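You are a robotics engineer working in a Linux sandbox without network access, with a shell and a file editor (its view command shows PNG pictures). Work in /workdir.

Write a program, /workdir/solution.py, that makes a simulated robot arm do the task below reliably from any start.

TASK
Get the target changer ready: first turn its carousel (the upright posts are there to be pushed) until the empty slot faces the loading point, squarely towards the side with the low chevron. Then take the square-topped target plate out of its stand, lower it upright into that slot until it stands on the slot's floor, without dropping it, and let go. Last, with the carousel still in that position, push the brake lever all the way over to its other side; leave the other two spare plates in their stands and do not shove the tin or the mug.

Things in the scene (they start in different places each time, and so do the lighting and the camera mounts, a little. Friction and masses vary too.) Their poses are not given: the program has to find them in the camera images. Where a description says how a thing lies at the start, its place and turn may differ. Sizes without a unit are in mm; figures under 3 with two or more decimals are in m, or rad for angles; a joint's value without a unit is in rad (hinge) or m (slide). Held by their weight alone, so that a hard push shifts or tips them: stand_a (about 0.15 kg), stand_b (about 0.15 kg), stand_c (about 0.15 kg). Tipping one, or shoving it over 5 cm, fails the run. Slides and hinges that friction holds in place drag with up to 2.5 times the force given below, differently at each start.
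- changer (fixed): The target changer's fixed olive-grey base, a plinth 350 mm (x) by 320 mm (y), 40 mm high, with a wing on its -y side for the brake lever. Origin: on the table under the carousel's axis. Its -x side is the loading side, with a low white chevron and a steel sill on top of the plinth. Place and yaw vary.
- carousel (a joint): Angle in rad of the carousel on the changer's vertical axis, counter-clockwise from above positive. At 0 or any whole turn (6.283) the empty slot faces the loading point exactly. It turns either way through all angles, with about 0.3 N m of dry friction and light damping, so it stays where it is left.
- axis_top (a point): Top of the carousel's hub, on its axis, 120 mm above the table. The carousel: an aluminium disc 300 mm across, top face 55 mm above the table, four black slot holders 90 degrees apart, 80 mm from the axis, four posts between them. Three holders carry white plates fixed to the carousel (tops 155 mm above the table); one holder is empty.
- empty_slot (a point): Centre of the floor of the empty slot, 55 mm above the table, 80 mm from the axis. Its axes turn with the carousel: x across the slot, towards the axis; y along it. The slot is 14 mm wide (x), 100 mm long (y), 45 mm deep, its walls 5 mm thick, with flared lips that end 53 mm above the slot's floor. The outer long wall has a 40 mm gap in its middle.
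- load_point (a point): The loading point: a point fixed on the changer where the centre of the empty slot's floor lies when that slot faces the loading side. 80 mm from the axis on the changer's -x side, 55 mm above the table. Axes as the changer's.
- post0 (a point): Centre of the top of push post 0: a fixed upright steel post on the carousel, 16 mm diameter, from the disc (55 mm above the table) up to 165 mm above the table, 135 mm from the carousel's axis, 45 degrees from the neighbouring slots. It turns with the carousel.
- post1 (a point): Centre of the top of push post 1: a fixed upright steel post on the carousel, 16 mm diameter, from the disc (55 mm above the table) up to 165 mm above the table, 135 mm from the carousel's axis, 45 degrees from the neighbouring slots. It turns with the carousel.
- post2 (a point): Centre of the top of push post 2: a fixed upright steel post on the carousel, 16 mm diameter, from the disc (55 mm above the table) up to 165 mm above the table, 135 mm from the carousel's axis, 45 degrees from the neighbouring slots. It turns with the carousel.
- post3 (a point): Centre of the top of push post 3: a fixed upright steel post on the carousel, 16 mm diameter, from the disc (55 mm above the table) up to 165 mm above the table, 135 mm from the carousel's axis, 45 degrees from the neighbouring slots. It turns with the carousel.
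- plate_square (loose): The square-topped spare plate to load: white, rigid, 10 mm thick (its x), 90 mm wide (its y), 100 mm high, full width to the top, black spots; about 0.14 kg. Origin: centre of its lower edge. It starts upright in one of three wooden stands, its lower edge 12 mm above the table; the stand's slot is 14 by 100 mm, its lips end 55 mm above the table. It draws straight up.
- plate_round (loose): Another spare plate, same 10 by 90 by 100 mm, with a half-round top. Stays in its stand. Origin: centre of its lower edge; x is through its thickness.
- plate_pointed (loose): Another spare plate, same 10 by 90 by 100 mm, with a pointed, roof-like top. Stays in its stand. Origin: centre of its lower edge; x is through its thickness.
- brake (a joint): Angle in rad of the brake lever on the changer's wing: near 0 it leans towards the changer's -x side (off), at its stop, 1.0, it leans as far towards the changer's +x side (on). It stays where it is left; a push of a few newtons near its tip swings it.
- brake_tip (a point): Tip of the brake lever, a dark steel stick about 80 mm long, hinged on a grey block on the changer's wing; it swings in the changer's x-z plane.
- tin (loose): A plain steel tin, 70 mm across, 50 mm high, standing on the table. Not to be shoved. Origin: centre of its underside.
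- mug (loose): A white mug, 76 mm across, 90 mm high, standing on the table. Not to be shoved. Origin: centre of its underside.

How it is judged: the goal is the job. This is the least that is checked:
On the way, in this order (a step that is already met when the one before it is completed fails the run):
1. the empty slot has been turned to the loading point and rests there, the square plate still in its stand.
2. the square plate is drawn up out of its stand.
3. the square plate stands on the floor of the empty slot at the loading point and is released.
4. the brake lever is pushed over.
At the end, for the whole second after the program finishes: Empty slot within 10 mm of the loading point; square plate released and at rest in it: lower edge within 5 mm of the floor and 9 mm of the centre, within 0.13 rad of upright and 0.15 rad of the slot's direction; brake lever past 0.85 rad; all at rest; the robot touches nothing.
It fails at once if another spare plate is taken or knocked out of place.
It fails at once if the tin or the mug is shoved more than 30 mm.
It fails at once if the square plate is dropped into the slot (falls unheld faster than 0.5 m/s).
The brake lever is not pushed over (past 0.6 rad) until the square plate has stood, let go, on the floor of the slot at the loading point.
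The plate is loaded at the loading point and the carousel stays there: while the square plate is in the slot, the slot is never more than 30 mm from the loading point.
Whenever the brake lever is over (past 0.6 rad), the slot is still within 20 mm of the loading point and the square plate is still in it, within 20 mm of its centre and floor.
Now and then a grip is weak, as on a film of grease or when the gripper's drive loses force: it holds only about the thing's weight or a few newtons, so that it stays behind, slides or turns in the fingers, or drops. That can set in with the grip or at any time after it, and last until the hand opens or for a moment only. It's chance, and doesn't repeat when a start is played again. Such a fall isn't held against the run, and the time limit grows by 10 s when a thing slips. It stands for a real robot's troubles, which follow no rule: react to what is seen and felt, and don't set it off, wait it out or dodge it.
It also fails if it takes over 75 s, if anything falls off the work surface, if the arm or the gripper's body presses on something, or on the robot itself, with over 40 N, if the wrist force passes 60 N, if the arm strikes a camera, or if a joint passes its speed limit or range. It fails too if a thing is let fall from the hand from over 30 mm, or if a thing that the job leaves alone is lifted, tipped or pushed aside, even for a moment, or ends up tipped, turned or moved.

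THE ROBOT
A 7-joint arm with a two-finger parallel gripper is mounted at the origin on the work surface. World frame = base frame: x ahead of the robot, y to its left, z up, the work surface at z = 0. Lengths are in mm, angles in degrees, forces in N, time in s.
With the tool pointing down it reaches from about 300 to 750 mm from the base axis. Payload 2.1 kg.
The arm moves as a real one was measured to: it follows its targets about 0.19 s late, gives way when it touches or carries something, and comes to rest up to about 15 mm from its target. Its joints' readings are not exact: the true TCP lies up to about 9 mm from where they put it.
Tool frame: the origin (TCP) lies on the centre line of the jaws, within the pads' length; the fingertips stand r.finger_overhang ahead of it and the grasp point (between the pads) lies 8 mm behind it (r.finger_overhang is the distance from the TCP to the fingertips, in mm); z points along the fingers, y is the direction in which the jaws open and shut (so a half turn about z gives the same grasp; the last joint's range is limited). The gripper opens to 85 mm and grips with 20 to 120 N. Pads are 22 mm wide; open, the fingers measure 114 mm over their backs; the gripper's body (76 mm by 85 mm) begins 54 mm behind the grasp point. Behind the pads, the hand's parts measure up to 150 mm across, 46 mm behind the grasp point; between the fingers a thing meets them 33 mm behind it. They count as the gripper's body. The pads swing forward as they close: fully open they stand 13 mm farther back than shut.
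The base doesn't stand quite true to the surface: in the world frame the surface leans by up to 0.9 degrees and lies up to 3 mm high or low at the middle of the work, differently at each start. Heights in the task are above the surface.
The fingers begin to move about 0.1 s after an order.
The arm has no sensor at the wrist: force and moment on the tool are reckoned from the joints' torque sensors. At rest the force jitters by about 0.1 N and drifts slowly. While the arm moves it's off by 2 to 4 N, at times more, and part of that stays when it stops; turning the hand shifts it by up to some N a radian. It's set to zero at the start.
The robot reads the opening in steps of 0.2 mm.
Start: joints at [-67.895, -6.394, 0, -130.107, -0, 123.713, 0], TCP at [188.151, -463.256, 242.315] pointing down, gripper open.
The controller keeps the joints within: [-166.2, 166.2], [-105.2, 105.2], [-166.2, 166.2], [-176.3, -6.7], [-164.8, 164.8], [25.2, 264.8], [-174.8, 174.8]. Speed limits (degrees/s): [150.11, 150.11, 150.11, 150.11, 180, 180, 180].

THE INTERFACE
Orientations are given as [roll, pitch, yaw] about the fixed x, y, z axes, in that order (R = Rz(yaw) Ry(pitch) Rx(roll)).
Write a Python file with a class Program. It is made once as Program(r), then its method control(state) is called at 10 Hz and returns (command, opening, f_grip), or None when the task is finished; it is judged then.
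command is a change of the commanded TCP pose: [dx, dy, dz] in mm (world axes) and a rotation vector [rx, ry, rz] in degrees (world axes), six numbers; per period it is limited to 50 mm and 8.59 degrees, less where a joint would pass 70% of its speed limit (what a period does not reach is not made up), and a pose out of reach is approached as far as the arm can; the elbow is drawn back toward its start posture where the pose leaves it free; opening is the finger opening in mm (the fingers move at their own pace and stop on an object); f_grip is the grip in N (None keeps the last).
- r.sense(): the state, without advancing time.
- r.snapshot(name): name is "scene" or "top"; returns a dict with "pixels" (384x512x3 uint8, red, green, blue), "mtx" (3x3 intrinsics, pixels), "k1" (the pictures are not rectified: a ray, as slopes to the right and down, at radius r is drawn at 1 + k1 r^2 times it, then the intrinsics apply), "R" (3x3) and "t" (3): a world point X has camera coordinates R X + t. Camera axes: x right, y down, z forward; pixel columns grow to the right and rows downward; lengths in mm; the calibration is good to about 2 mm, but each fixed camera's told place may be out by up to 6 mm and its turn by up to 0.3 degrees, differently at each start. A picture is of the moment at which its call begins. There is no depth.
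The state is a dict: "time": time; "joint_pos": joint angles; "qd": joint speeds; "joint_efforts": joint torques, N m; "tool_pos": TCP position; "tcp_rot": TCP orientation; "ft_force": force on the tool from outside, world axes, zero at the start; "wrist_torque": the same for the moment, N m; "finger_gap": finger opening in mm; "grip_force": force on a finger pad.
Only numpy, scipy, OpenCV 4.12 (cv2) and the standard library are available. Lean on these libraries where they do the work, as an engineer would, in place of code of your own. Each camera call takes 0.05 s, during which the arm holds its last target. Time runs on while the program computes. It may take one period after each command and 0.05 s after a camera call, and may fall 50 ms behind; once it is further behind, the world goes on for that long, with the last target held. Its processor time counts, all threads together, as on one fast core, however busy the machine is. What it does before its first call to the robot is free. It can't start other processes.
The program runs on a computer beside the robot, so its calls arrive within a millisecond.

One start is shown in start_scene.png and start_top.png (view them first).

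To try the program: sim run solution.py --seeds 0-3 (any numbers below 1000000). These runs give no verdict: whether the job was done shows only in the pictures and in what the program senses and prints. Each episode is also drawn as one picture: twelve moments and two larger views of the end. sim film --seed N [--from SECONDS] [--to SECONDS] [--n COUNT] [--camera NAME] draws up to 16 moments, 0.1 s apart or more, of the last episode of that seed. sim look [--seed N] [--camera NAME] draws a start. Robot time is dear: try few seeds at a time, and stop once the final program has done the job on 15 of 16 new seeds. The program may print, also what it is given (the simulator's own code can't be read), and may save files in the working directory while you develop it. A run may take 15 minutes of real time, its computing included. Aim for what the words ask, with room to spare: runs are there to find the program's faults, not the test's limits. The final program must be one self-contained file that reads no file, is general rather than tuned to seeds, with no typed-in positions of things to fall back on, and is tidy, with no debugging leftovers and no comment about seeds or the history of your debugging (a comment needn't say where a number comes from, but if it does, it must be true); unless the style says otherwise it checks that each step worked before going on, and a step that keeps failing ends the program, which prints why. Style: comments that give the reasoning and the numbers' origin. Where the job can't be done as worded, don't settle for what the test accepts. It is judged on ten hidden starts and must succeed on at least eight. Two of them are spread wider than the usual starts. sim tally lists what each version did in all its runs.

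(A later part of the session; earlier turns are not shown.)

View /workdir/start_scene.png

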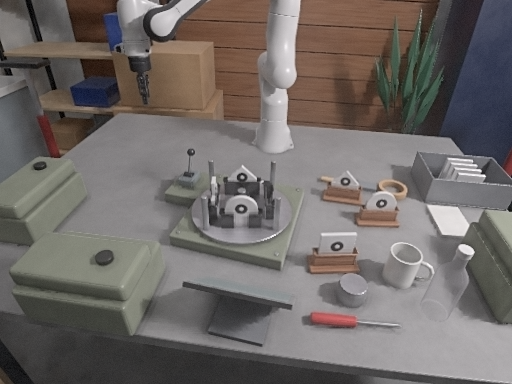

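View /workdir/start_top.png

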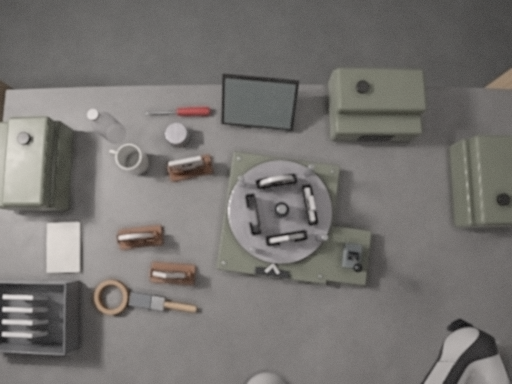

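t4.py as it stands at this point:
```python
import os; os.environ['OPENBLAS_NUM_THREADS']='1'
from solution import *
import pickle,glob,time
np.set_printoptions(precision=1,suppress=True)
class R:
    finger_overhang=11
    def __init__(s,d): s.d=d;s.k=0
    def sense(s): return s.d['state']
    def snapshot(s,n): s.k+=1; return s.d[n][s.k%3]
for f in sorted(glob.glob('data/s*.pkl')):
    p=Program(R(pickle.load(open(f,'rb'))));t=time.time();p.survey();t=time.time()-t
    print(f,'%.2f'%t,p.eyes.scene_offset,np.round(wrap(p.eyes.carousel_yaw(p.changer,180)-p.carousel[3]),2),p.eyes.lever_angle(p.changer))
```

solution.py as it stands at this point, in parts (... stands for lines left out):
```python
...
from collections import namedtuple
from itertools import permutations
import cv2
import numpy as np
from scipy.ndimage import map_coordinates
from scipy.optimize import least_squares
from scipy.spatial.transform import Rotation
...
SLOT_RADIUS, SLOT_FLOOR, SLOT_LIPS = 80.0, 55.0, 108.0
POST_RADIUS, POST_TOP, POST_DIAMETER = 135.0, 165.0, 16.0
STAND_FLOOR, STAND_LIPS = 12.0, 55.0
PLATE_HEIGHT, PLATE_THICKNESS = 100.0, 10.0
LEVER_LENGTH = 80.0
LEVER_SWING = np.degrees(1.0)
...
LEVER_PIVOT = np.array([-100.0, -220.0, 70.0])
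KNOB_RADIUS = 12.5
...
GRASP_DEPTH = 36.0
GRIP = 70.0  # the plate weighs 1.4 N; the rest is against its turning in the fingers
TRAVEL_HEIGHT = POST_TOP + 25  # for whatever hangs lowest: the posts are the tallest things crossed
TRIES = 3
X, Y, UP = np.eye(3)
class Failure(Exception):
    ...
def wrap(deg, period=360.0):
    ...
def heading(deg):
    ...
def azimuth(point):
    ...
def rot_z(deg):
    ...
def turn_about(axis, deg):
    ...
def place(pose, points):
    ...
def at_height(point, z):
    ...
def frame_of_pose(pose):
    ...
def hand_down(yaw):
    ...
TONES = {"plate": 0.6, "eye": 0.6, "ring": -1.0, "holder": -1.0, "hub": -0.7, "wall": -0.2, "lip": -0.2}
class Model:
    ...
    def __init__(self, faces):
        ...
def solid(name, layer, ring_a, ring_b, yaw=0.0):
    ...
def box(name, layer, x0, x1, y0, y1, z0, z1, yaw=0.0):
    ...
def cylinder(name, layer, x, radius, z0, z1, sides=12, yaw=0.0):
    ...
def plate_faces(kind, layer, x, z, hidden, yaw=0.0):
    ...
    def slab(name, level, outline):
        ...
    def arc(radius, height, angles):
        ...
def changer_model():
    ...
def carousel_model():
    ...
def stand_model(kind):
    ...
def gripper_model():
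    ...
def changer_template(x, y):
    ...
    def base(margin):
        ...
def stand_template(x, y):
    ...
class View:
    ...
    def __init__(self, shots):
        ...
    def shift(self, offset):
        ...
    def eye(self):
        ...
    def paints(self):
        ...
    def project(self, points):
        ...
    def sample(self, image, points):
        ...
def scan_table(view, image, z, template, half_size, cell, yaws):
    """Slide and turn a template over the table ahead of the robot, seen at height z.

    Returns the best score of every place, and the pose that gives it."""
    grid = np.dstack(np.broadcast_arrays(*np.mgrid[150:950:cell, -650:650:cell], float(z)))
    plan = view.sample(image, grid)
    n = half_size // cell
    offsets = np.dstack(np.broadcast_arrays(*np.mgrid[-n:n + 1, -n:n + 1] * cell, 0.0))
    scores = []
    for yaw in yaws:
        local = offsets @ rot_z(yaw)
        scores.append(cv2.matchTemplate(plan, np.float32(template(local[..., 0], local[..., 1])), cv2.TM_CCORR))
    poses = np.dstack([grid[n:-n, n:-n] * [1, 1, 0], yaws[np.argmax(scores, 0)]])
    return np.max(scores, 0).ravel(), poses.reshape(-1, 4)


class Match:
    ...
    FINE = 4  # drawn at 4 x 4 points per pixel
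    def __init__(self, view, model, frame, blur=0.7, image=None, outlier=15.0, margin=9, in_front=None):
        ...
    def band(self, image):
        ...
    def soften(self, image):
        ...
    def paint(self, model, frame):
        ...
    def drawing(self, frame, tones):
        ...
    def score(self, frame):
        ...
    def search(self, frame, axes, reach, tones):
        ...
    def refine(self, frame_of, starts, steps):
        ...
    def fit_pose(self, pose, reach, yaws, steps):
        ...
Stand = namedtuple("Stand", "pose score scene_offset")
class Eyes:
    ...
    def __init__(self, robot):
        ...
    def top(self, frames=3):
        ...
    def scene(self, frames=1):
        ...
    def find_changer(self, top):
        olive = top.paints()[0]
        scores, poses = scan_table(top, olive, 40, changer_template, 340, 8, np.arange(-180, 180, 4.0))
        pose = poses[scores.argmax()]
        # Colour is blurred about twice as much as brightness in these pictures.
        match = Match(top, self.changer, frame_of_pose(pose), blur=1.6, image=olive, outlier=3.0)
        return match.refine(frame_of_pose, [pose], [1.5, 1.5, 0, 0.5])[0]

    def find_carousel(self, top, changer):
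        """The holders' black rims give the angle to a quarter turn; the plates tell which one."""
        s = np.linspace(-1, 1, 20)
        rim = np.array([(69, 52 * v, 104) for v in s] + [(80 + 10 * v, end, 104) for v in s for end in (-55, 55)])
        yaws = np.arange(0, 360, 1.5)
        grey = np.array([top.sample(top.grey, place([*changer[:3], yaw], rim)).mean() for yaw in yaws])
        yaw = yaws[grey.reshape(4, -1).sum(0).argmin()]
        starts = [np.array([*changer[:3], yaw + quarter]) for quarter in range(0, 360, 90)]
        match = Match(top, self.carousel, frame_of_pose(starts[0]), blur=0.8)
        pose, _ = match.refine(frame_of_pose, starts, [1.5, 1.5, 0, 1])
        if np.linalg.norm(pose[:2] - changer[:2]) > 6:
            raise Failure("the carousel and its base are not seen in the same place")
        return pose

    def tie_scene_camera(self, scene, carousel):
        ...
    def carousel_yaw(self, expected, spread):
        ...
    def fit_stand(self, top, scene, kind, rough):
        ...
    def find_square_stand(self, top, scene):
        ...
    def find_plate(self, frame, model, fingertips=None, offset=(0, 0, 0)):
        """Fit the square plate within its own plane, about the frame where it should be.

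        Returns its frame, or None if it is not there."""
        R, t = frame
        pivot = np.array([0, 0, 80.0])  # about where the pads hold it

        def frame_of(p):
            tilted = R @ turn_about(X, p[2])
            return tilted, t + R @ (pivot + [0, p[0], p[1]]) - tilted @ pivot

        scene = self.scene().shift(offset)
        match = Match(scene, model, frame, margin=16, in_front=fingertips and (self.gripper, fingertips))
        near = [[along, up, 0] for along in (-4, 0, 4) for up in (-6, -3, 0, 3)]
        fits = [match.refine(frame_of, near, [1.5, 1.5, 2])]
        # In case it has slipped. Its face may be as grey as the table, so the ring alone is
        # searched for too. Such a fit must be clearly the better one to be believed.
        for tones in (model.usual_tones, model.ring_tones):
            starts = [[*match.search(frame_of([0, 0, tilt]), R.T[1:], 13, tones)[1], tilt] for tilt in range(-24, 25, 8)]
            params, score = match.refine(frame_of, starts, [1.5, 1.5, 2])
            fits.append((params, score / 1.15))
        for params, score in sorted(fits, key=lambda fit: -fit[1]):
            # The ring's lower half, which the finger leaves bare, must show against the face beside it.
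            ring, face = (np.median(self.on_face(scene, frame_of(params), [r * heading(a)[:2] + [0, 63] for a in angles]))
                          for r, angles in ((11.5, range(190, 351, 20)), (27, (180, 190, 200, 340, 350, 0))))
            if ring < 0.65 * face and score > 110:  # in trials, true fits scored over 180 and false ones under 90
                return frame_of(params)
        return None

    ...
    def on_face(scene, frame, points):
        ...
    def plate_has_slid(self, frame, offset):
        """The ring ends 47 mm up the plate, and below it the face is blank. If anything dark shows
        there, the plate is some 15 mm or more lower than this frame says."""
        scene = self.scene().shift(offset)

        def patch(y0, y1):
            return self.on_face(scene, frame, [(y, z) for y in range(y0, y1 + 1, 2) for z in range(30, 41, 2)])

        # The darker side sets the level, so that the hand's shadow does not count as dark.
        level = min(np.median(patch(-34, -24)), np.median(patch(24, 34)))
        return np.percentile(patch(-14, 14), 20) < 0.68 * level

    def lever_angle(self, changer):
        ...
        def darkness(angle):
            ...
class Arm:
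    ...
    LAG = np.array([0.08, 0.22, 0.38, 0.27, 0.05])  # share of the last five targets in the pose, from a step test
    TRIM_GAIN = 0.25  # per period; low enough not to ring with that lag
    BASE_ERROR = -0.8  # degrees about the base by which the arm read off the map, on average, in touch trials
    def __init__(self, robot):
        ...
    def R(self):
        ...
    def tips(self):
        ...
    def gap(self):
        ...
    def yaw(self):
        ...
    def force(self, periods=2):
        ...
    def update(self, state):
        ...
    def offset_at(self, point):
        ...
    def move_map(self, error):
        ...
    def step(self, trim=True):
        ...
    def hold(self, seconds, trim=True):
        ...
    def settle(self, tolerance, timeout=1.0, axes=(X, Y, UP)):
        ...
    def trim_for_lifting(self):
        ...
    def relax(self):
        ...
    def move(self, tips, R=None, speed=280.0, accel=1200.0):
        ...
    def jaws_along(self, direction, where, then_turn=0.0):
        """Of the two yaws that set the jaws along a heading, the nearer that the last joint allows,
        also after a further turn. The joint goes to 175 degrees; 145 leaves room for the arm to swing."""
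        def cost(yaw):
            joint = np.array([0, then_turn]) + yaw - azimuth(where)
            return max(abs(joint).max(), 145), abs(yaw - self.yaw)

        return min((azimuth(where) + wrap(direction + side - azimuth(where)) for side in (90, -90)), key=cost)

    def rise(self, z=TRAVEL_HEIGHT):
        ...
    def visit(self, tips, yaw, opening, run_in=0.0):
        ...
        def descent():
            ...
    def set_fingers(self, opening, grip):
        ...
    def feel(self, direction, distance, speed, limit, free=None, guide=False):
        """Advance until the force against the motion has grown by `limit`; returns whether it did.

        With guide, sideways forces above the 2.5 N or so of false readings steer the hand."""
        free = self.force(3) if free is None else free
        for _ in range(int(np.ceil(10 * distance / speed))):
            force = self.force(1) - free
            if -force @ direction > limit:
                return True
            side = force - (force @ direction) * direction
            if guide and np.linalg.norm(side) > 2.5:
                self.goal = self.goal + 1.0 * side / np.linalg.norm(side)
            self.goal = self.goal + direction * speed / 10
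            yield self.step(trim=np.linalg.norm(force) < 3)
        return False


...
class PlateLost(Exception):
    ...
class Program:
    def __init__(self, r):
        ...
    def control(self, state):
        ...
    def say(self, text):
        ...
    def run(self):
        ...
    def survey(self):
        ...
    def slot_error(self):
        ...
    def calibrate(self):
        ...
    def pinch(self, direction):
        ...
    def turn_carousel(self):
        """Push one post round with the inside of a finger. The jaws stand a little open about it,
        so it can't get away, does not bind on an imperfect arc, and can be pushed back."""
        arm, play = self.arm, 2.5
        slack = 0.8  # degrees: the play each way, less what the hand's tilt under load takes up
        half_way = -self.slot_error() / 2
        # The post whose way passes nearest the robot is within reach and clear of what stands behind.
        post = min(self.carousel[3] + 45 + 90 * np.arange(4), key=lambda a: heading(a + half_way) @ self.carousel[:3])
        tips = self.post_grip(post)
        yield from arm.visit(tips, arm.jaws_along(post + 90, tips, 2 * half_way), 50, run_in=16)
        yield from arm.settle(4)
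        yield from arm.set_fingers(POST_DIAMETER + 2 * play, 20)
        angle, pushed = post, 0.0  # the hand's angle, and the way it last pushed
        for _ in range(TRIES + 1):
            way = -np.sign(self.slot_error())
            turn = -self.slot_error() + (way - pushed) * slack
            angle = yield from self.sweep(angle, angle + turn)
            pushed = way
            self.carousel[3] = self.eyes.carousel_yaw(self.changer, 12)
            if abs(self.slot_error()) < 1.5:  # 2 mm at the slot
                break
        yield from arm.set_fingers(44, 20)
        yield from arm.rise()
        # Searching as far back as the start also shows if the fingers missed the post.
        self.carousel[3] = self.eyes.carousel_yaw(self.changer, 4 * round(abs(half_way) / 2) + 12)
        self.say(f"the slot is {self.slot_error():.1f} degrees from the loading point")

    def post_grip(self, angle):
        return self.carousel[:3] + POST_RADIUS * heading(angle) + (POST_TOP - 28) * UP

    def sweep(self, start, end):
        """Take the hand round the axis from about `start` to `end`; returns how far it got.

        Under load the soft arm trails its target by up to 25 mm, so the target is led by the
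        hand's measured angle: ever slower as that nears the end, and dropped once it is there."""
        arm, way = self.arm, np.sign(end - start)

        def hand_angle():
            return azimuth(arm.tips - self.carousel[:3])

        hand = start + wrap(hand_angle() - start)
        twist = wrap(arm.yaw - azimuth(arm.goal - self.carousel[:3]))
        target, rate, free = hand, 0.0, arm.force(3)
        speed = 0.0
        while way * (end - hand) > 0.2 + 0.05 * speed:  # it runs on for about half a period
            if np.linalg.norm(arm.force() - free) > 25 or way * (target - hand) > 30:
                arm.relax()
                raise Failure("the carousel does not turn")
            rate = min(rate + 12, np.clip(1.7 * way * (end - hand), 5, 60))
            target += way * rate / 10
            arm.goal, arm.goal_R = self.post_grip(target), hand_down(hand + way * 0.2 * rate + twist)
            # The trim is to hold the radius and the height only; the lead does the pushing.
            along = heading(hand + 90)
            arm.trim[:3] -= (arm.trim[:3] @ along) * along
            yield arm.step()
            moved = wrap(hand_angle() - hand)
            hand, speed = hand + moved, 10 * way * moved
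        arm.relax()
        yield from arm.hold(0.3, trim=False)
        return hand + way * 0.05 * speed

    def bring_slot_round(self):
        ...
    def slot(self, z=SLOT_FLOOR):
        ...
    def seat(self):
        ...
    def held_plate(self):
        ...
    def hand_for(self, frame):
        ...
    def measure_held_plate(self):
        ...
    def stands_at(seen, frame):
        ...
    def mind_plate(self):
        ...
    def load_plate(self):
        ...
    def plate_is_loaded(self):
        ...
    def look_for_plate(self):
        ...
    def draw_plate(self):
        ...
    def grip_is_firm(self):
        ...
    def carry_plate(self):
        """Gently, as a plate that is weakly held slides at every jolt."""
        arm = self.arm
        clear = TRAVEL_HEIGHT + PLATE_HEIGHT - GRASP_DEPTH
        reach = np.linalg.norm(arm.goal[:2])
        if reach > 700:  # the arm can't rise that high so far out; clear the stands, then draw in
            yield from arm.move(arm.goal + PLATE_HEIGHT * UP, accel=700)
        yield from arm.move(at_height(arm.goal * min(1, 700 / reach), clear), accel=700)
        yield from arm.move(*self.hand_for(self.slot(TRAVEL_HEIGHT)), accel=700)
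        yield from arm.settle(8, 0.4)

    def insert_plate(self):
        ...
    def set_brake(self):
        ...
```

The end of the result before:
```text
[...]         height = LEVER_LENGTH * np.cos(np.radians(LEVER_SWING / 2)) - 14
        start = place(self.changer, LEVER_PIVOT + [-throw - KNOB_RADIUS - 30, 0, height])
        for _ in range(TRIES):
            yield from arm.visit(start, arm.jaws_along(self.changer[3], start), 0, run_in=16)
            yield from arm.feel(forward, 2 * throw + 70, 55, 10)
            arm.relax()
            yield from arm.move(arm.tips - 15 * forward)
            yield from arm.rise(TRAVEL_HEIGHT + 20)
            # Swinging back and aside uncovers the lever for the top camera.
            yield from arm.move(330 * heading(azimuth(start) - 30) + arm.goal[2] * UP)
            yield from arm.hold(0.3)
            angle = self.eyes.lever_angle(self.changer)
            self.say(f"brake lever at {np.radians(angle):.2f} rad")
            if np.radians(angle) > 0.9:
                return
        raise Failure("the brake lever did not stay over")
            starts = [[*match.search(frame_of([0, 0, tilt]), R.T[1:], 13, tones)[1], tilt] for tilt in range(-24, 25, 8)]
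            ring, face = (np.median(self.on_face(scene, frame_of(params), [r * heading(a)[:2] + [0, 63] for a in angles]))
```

```bash
cd /workdir; python3 - <<'E'
s=open('solution.py').read()
def rep(a,b,n=1):
    global s
    assert s.count(a)>=1,a
    s=s.replace(a,b)
rep('''    grid = np.dstack(np.broadcast_arrays(*np.mgrid[150:950:cell, -650:650:cell], float(z)))
''','''    xs, ys = np.mgrid[250 - half_size:820 + half_size:cell, -580 - half_size:580 + half_size:cell]
    grid = np.dstack(np.broadcast_arrays(xs, ys, float(z)))
''')
rep("over the table ahead of the robot, seen at height z.","over all of the table in reach, seen at height z.")
rep('''        yield from arm.visit(tips, arm.jaws_along(post + 90, tips, 2 * half_way), 50, run_in=16)''','''        # The last joint takes the hand's turn less the arm's swing about its base.
        wrist_turn = 2 * half_way - (azimuth(self.post_grip(post + 2 * half_way)) - azimuth(tips))
        yield from arm.visit(tips, arm.jaws_along(post + 90, tips, wrist_turn), 50, run_in=16)''')
rep("145 leaves room for the arm to swing.","145 leaves room for later moves.")
rep('''            starts = [[*match.search(frame_of([0, 0, tilt]), R.T[1:], 13, tones)[1], tilt] for tilt in range(-24, 25, 8)]''','''            starts = [[*match.search(frame_of([0, 0, tilt]), R.T[1:], 13, tones)[1], tilt]
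                      for tilt in range(-24, 25, 8)]''')
a=s.index("        for params, score in sorted(fits"); b=s.index("                return frame_of(params)")
s=s[:a]+'''        # The ring's lower half, which the finger leaves bare, must show against the face beside it.
        on_ring = [11.5 * heading(a)[:2] + [0, 63] for a in range(190, 351, 20)]
        beside = [27 * heading(a)[:2] + [0, 63] for a in (180, 190, 200, 340, 350, 0)]
        for params, score in sorted(fits, key=lambda fit: -fit[1]):
            ring, face = (np.median(self.on_face(scene, frame_of(params), points)) for points in (on_ring, beside))
            if ring < 0.65 * face and score > 110:  # a plate in view scores about 200 or more, clutter about 50
'''+s[b:]
rep("by up to 25 mm, so","by up to 40 mm, so")
rep("# degrees: the play each way, less what the hand's tilt under load takes up","# degrees that the hand goes before it pushes: a little less than the play")
rep("# the arm can't rise that high so far out; clear the stands, then draw in","# near the end of its reach the arm can't rise far: clear the stands, then draw in")
rep("        target, rate, free = hand, 0.0, arm.force(3)\n        speed = 0.0\n","        target, rate, speed, free = hand, 0.0, 0.0, arm.force(3)\n")
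rep("self.goal + 1.0 * side / np.linalg.norm(side)","self.goal + side / np.linalg.norm(side)  # 1 mm a period")
rep("        return np.percentile(patch(-14, 14), 20) < 0.68 * level","        return np.percentile(patch(-14, 14), 20) < 0.68 * level  # the ring is at most about half as bright")
open('solution.py','w').write(s)
E
awk 'length>120' solution.py; python3 t4.py | cut -c1-150; python3 - <<'E'
from solution import *
import pickle,glob
for f in sorted(glob.glob('data/s*.pkl')):
    T=View(pickle.load(open(f,'rb'))['top']);o,w=T.paints()
    sc,po=scan_table(T,o,40,changer_template,340,8,np.arange(-180,180,4.));b=po[sc.argmax()]
    far=np.linalg.norm(po[:,:2]-b[:2],axis=1)>80
    s2,p2=scan_table(T,np.clip(w,0,25),25,stand_template,80,4,np.arange(-90,90,6.));r=[]
    for _ in range(4):
        q=p2[s2.argmax()];r.append(round(float(s2.max()),1));l=(p2[:,:3]-q[:3])@rot_z(q[3]);s2[(abs(l[:,0])<50)&(abs(l[:,1])<90)]=-9
    print(round(sc[far].max()/sc.max(),2),po[far][sc[far].argmax()],r)
E
```

```text
  0.3 s  changer at [ 552.2 -153.     0.    -7.5], slot -94.3 degrees from the loading point, square plate at [639.3 175.9   2.4  23.4]
data/s00.pkl 1.13 [-16.7  -3.7   0. ] -0.03 5.0
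  0.3 s  changer at [ 545.2 -166.5    0.    -2.8], slot -97.2 degrees from the loading point, square plate at [587.3 236.4   2.1   0.5]
data/s01.pkl 0.84 [14.5 -5.4  0. ] 0.16 3.0
  0.3 s  changer at [ 539.6 -222.9    0.   -11.5], slot -151.7 degrees from the loading point, square plate at [552.5 228.9   9.5  -6.1]
data/s02.pkl 0.91 [5.4 8.5 0. ] 0.03 4.0
  0.3 s  changer at [ 523.4 -192.3    0.     1.3], slot -78.3 degrees from the loading point, square plate at [488.6 361.3   1.2  23.4]
data/s03.pkl 1.02 [6.9 6.7 0. ] -0.19 3.0
  0.3 s  changer at [ 519.4 -175.5    0.     5.7], slot 128.8 degrees from the loading point, square plate at [549.  256.3   1.   -2.9]
data/s04.pkl 1.10 [-6.6 -2.8  0. ] 0.27 5.0
  0.3 s  changer at [ 531.5 -235.6    0.     5.4], slot 111.4 degrees from the loading point, square plate at [658.4 281.1   8.1   5.9]
data/s05.pkl 1.03 [ 8.6 -2.3  0. ] 0.34 2.0
  0.3 s  changer at [ 590.3 -101.3    0.    -2.3], slot 89.9 degrees from the loading point, square plate at [377.8 372.2   3.2  21.5]
data/s06.pkl 0.90 [1.6 1.5 0. ] -0.04 0.0
  0.3 s  changer at [ 552.7 -189.9    0.    -7.4], slot 122.5 degrees from the loading point, square plate at [565.3 124.3   3.    6.7]
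data/s07.pkl 1.00 [-2.1  4.3  0. ] -0.16 5.0
  0.3 s  changer at [ 561.1 -171.1    0.    -0.8], slot -58.6 degrees from the loading point, square plate at [505.9 475.1  -0.8  26.2]
data/s08.pkl 1.00 [9.3 5.1 0. ] -0.05 1.0
  0.3 s  changer at [ 564.1 -143.7    0.     5.2], slot -94.8 degrees from the loading point, square plate at [574.9 243.5   1.3  -8.3]
data/s09.pkl 1.19 [-6.3  1.5  0. ] -0.01 0.0
  0.3 s  changer at [543.6 -72.6   0.   -9.9], slot -176.8 degrees from the loading point, square plate at [554.5 312.8   3.4  21. ]
data/s10.pkl 1.15 [1.6 5.4 0. ] 0.32 0.0
  0.3 s  changer at [ 585.5 -116.3    0.    13.6], slot 99.1 degrees from the loading point, square plate at [545.  345.4  -2.6  25.7]
data/s11.pkl 0.90 [ 7.2 -2.1  0. ] -0.0 5.0
0.56 [ 542.  456.    0. -180.] [14.2, 13.3, 13.1, 8.6]
0.94 [ 638. -416.    0.  140.] [13.2, 11.5, 11.1, 8.7]
0.65 [ 630. -416.    0.  140.] [12.7, 12.1, 11.8, 7.8]
0.72 [ 646. -432.    0.  140.] [12.1, 11.9, 11.8, 7.5]
0.55 [ 598. -232.    0.  104.] [13.1, 13.1, 12.8, 7.3]
0.73 [806. -56.   0.  48.] [13.3, 11.3, 11.2, 8.8]
0.66 [ 742.  440.    0. -128.] [12.5, 11.1, 10.6, 6.9]
0.75 [ 638. -424.    0.  140.] [13.5, 13.3, 12.9, 7.5]
0.81 [ 774.  456.    0. -120.] [13.8, 11.9, 11.8, 7.7]
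0.58 [ 686. -440.    0.  128.] [12.3, 12.3, 11.8, 7.8]
0.77 [ 630. -416.    0.  140.] [13.7, 12.3, 12.0, 7.8]
0.57 [ 638.  400.    0. -156.] [14.4, 12.9, 12.5, 7.8]
```

```bash
cd /workdir; python3 - <<'E'
s=open('solution.py').read()
a=s.index("        olive = top.paints()[0]"); b=s.index("    def find_carousel")
s=s[:a]+'''        """Other olive things stand about, so the best few places are told apart by their edges."""
        olive = top.paints()[0]
        scores, poses = scan_table(top, olive, 40, changer_template, 340, 8, np.arange(-180, 180, 4.0))
        fits = []
        for _ in range(4):
            pose = poses[scores.argmax()]
            scores[np.linalg.norm(poses[:, :2] - pose[:2], axis=1) < 150] = -np.inf
            # Colour is blurred about twice as much as brightness in these pictures.
            match = Match(top, self.changer, frame_of_pose(pose), blur=1.6, image=olive, outlier=3.0)
            fits.append(match.refine(frame_of_pose, [pose], [1.5, 1.5, 0, 0.5]))
        return max(fits, key=lambda fit: fit[1])[0]

'''+s[b:]
open('solution.py','w').write(s)
open('tmp_s.py','w').write(s.replace("        return max(fits, key=lambda fit: fit[1])[0]","        print([round(f[1]) for f in fits])\n        return max(fits, key=lambda fit: fit[1])[0]"))
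E
sed 's/from solution/from tmp_s/' t4.py > t6.py; python3 t6.py | grep -v changer
```

```text
[2067, 27, 37, 9]
data/s00.pkl 1.89 [-16.7  -3.7   0. ] -0.03 5.0
[2702, 41, 49, 25]
data/s01.pkl 1.75 [14.5 -5.4  0. ] 0.16 3.0
[2209, 52, 27, 68]
data/s02.pkl 1.58 [5.4 8.5 0. ] 0.03 4.0
[2602, 54, 12, 77]
data/s03.pkl 1.62 [6.9 6.7 0. ] -0.19 3.0
[2328, 50, 16, 16]
data/s04.pkl 1.46 [-6.6 -2.8  0. ] 0.27 5.0
[2296, 45, 45, 8]
data/s05.pkl 1.49 [ 8.6 -2.3  0. ] 0.34 2.0
[1667, 12, 40, 7]
data/s06.pkl 1.54 [1.6 1.5 0. ] -0.04 0.0
[2962, 84, 32, 16]
data/s07.pkl 1.62 [-2.1  4.3  0. ] -0.16 5.0
[1998, 11, 30, 26]
data/s08.pkl 1.88 [9.3 5.1 0. ] -0.05 1.0
[2409, 93, 20, 42]
data/s09.pkl 1.49 [-6.3  1.5  0. ] -0.01 0.0
[2276, 32, 11, 48]
data/s10.pkl 1.60 [1.6 5.4 0. ] 0.32 0.0
[1655, 72, 19, 51]
data/s11.pkl 1.50 [ 7.2 -2.1  0. ] -0.0 5.0
```

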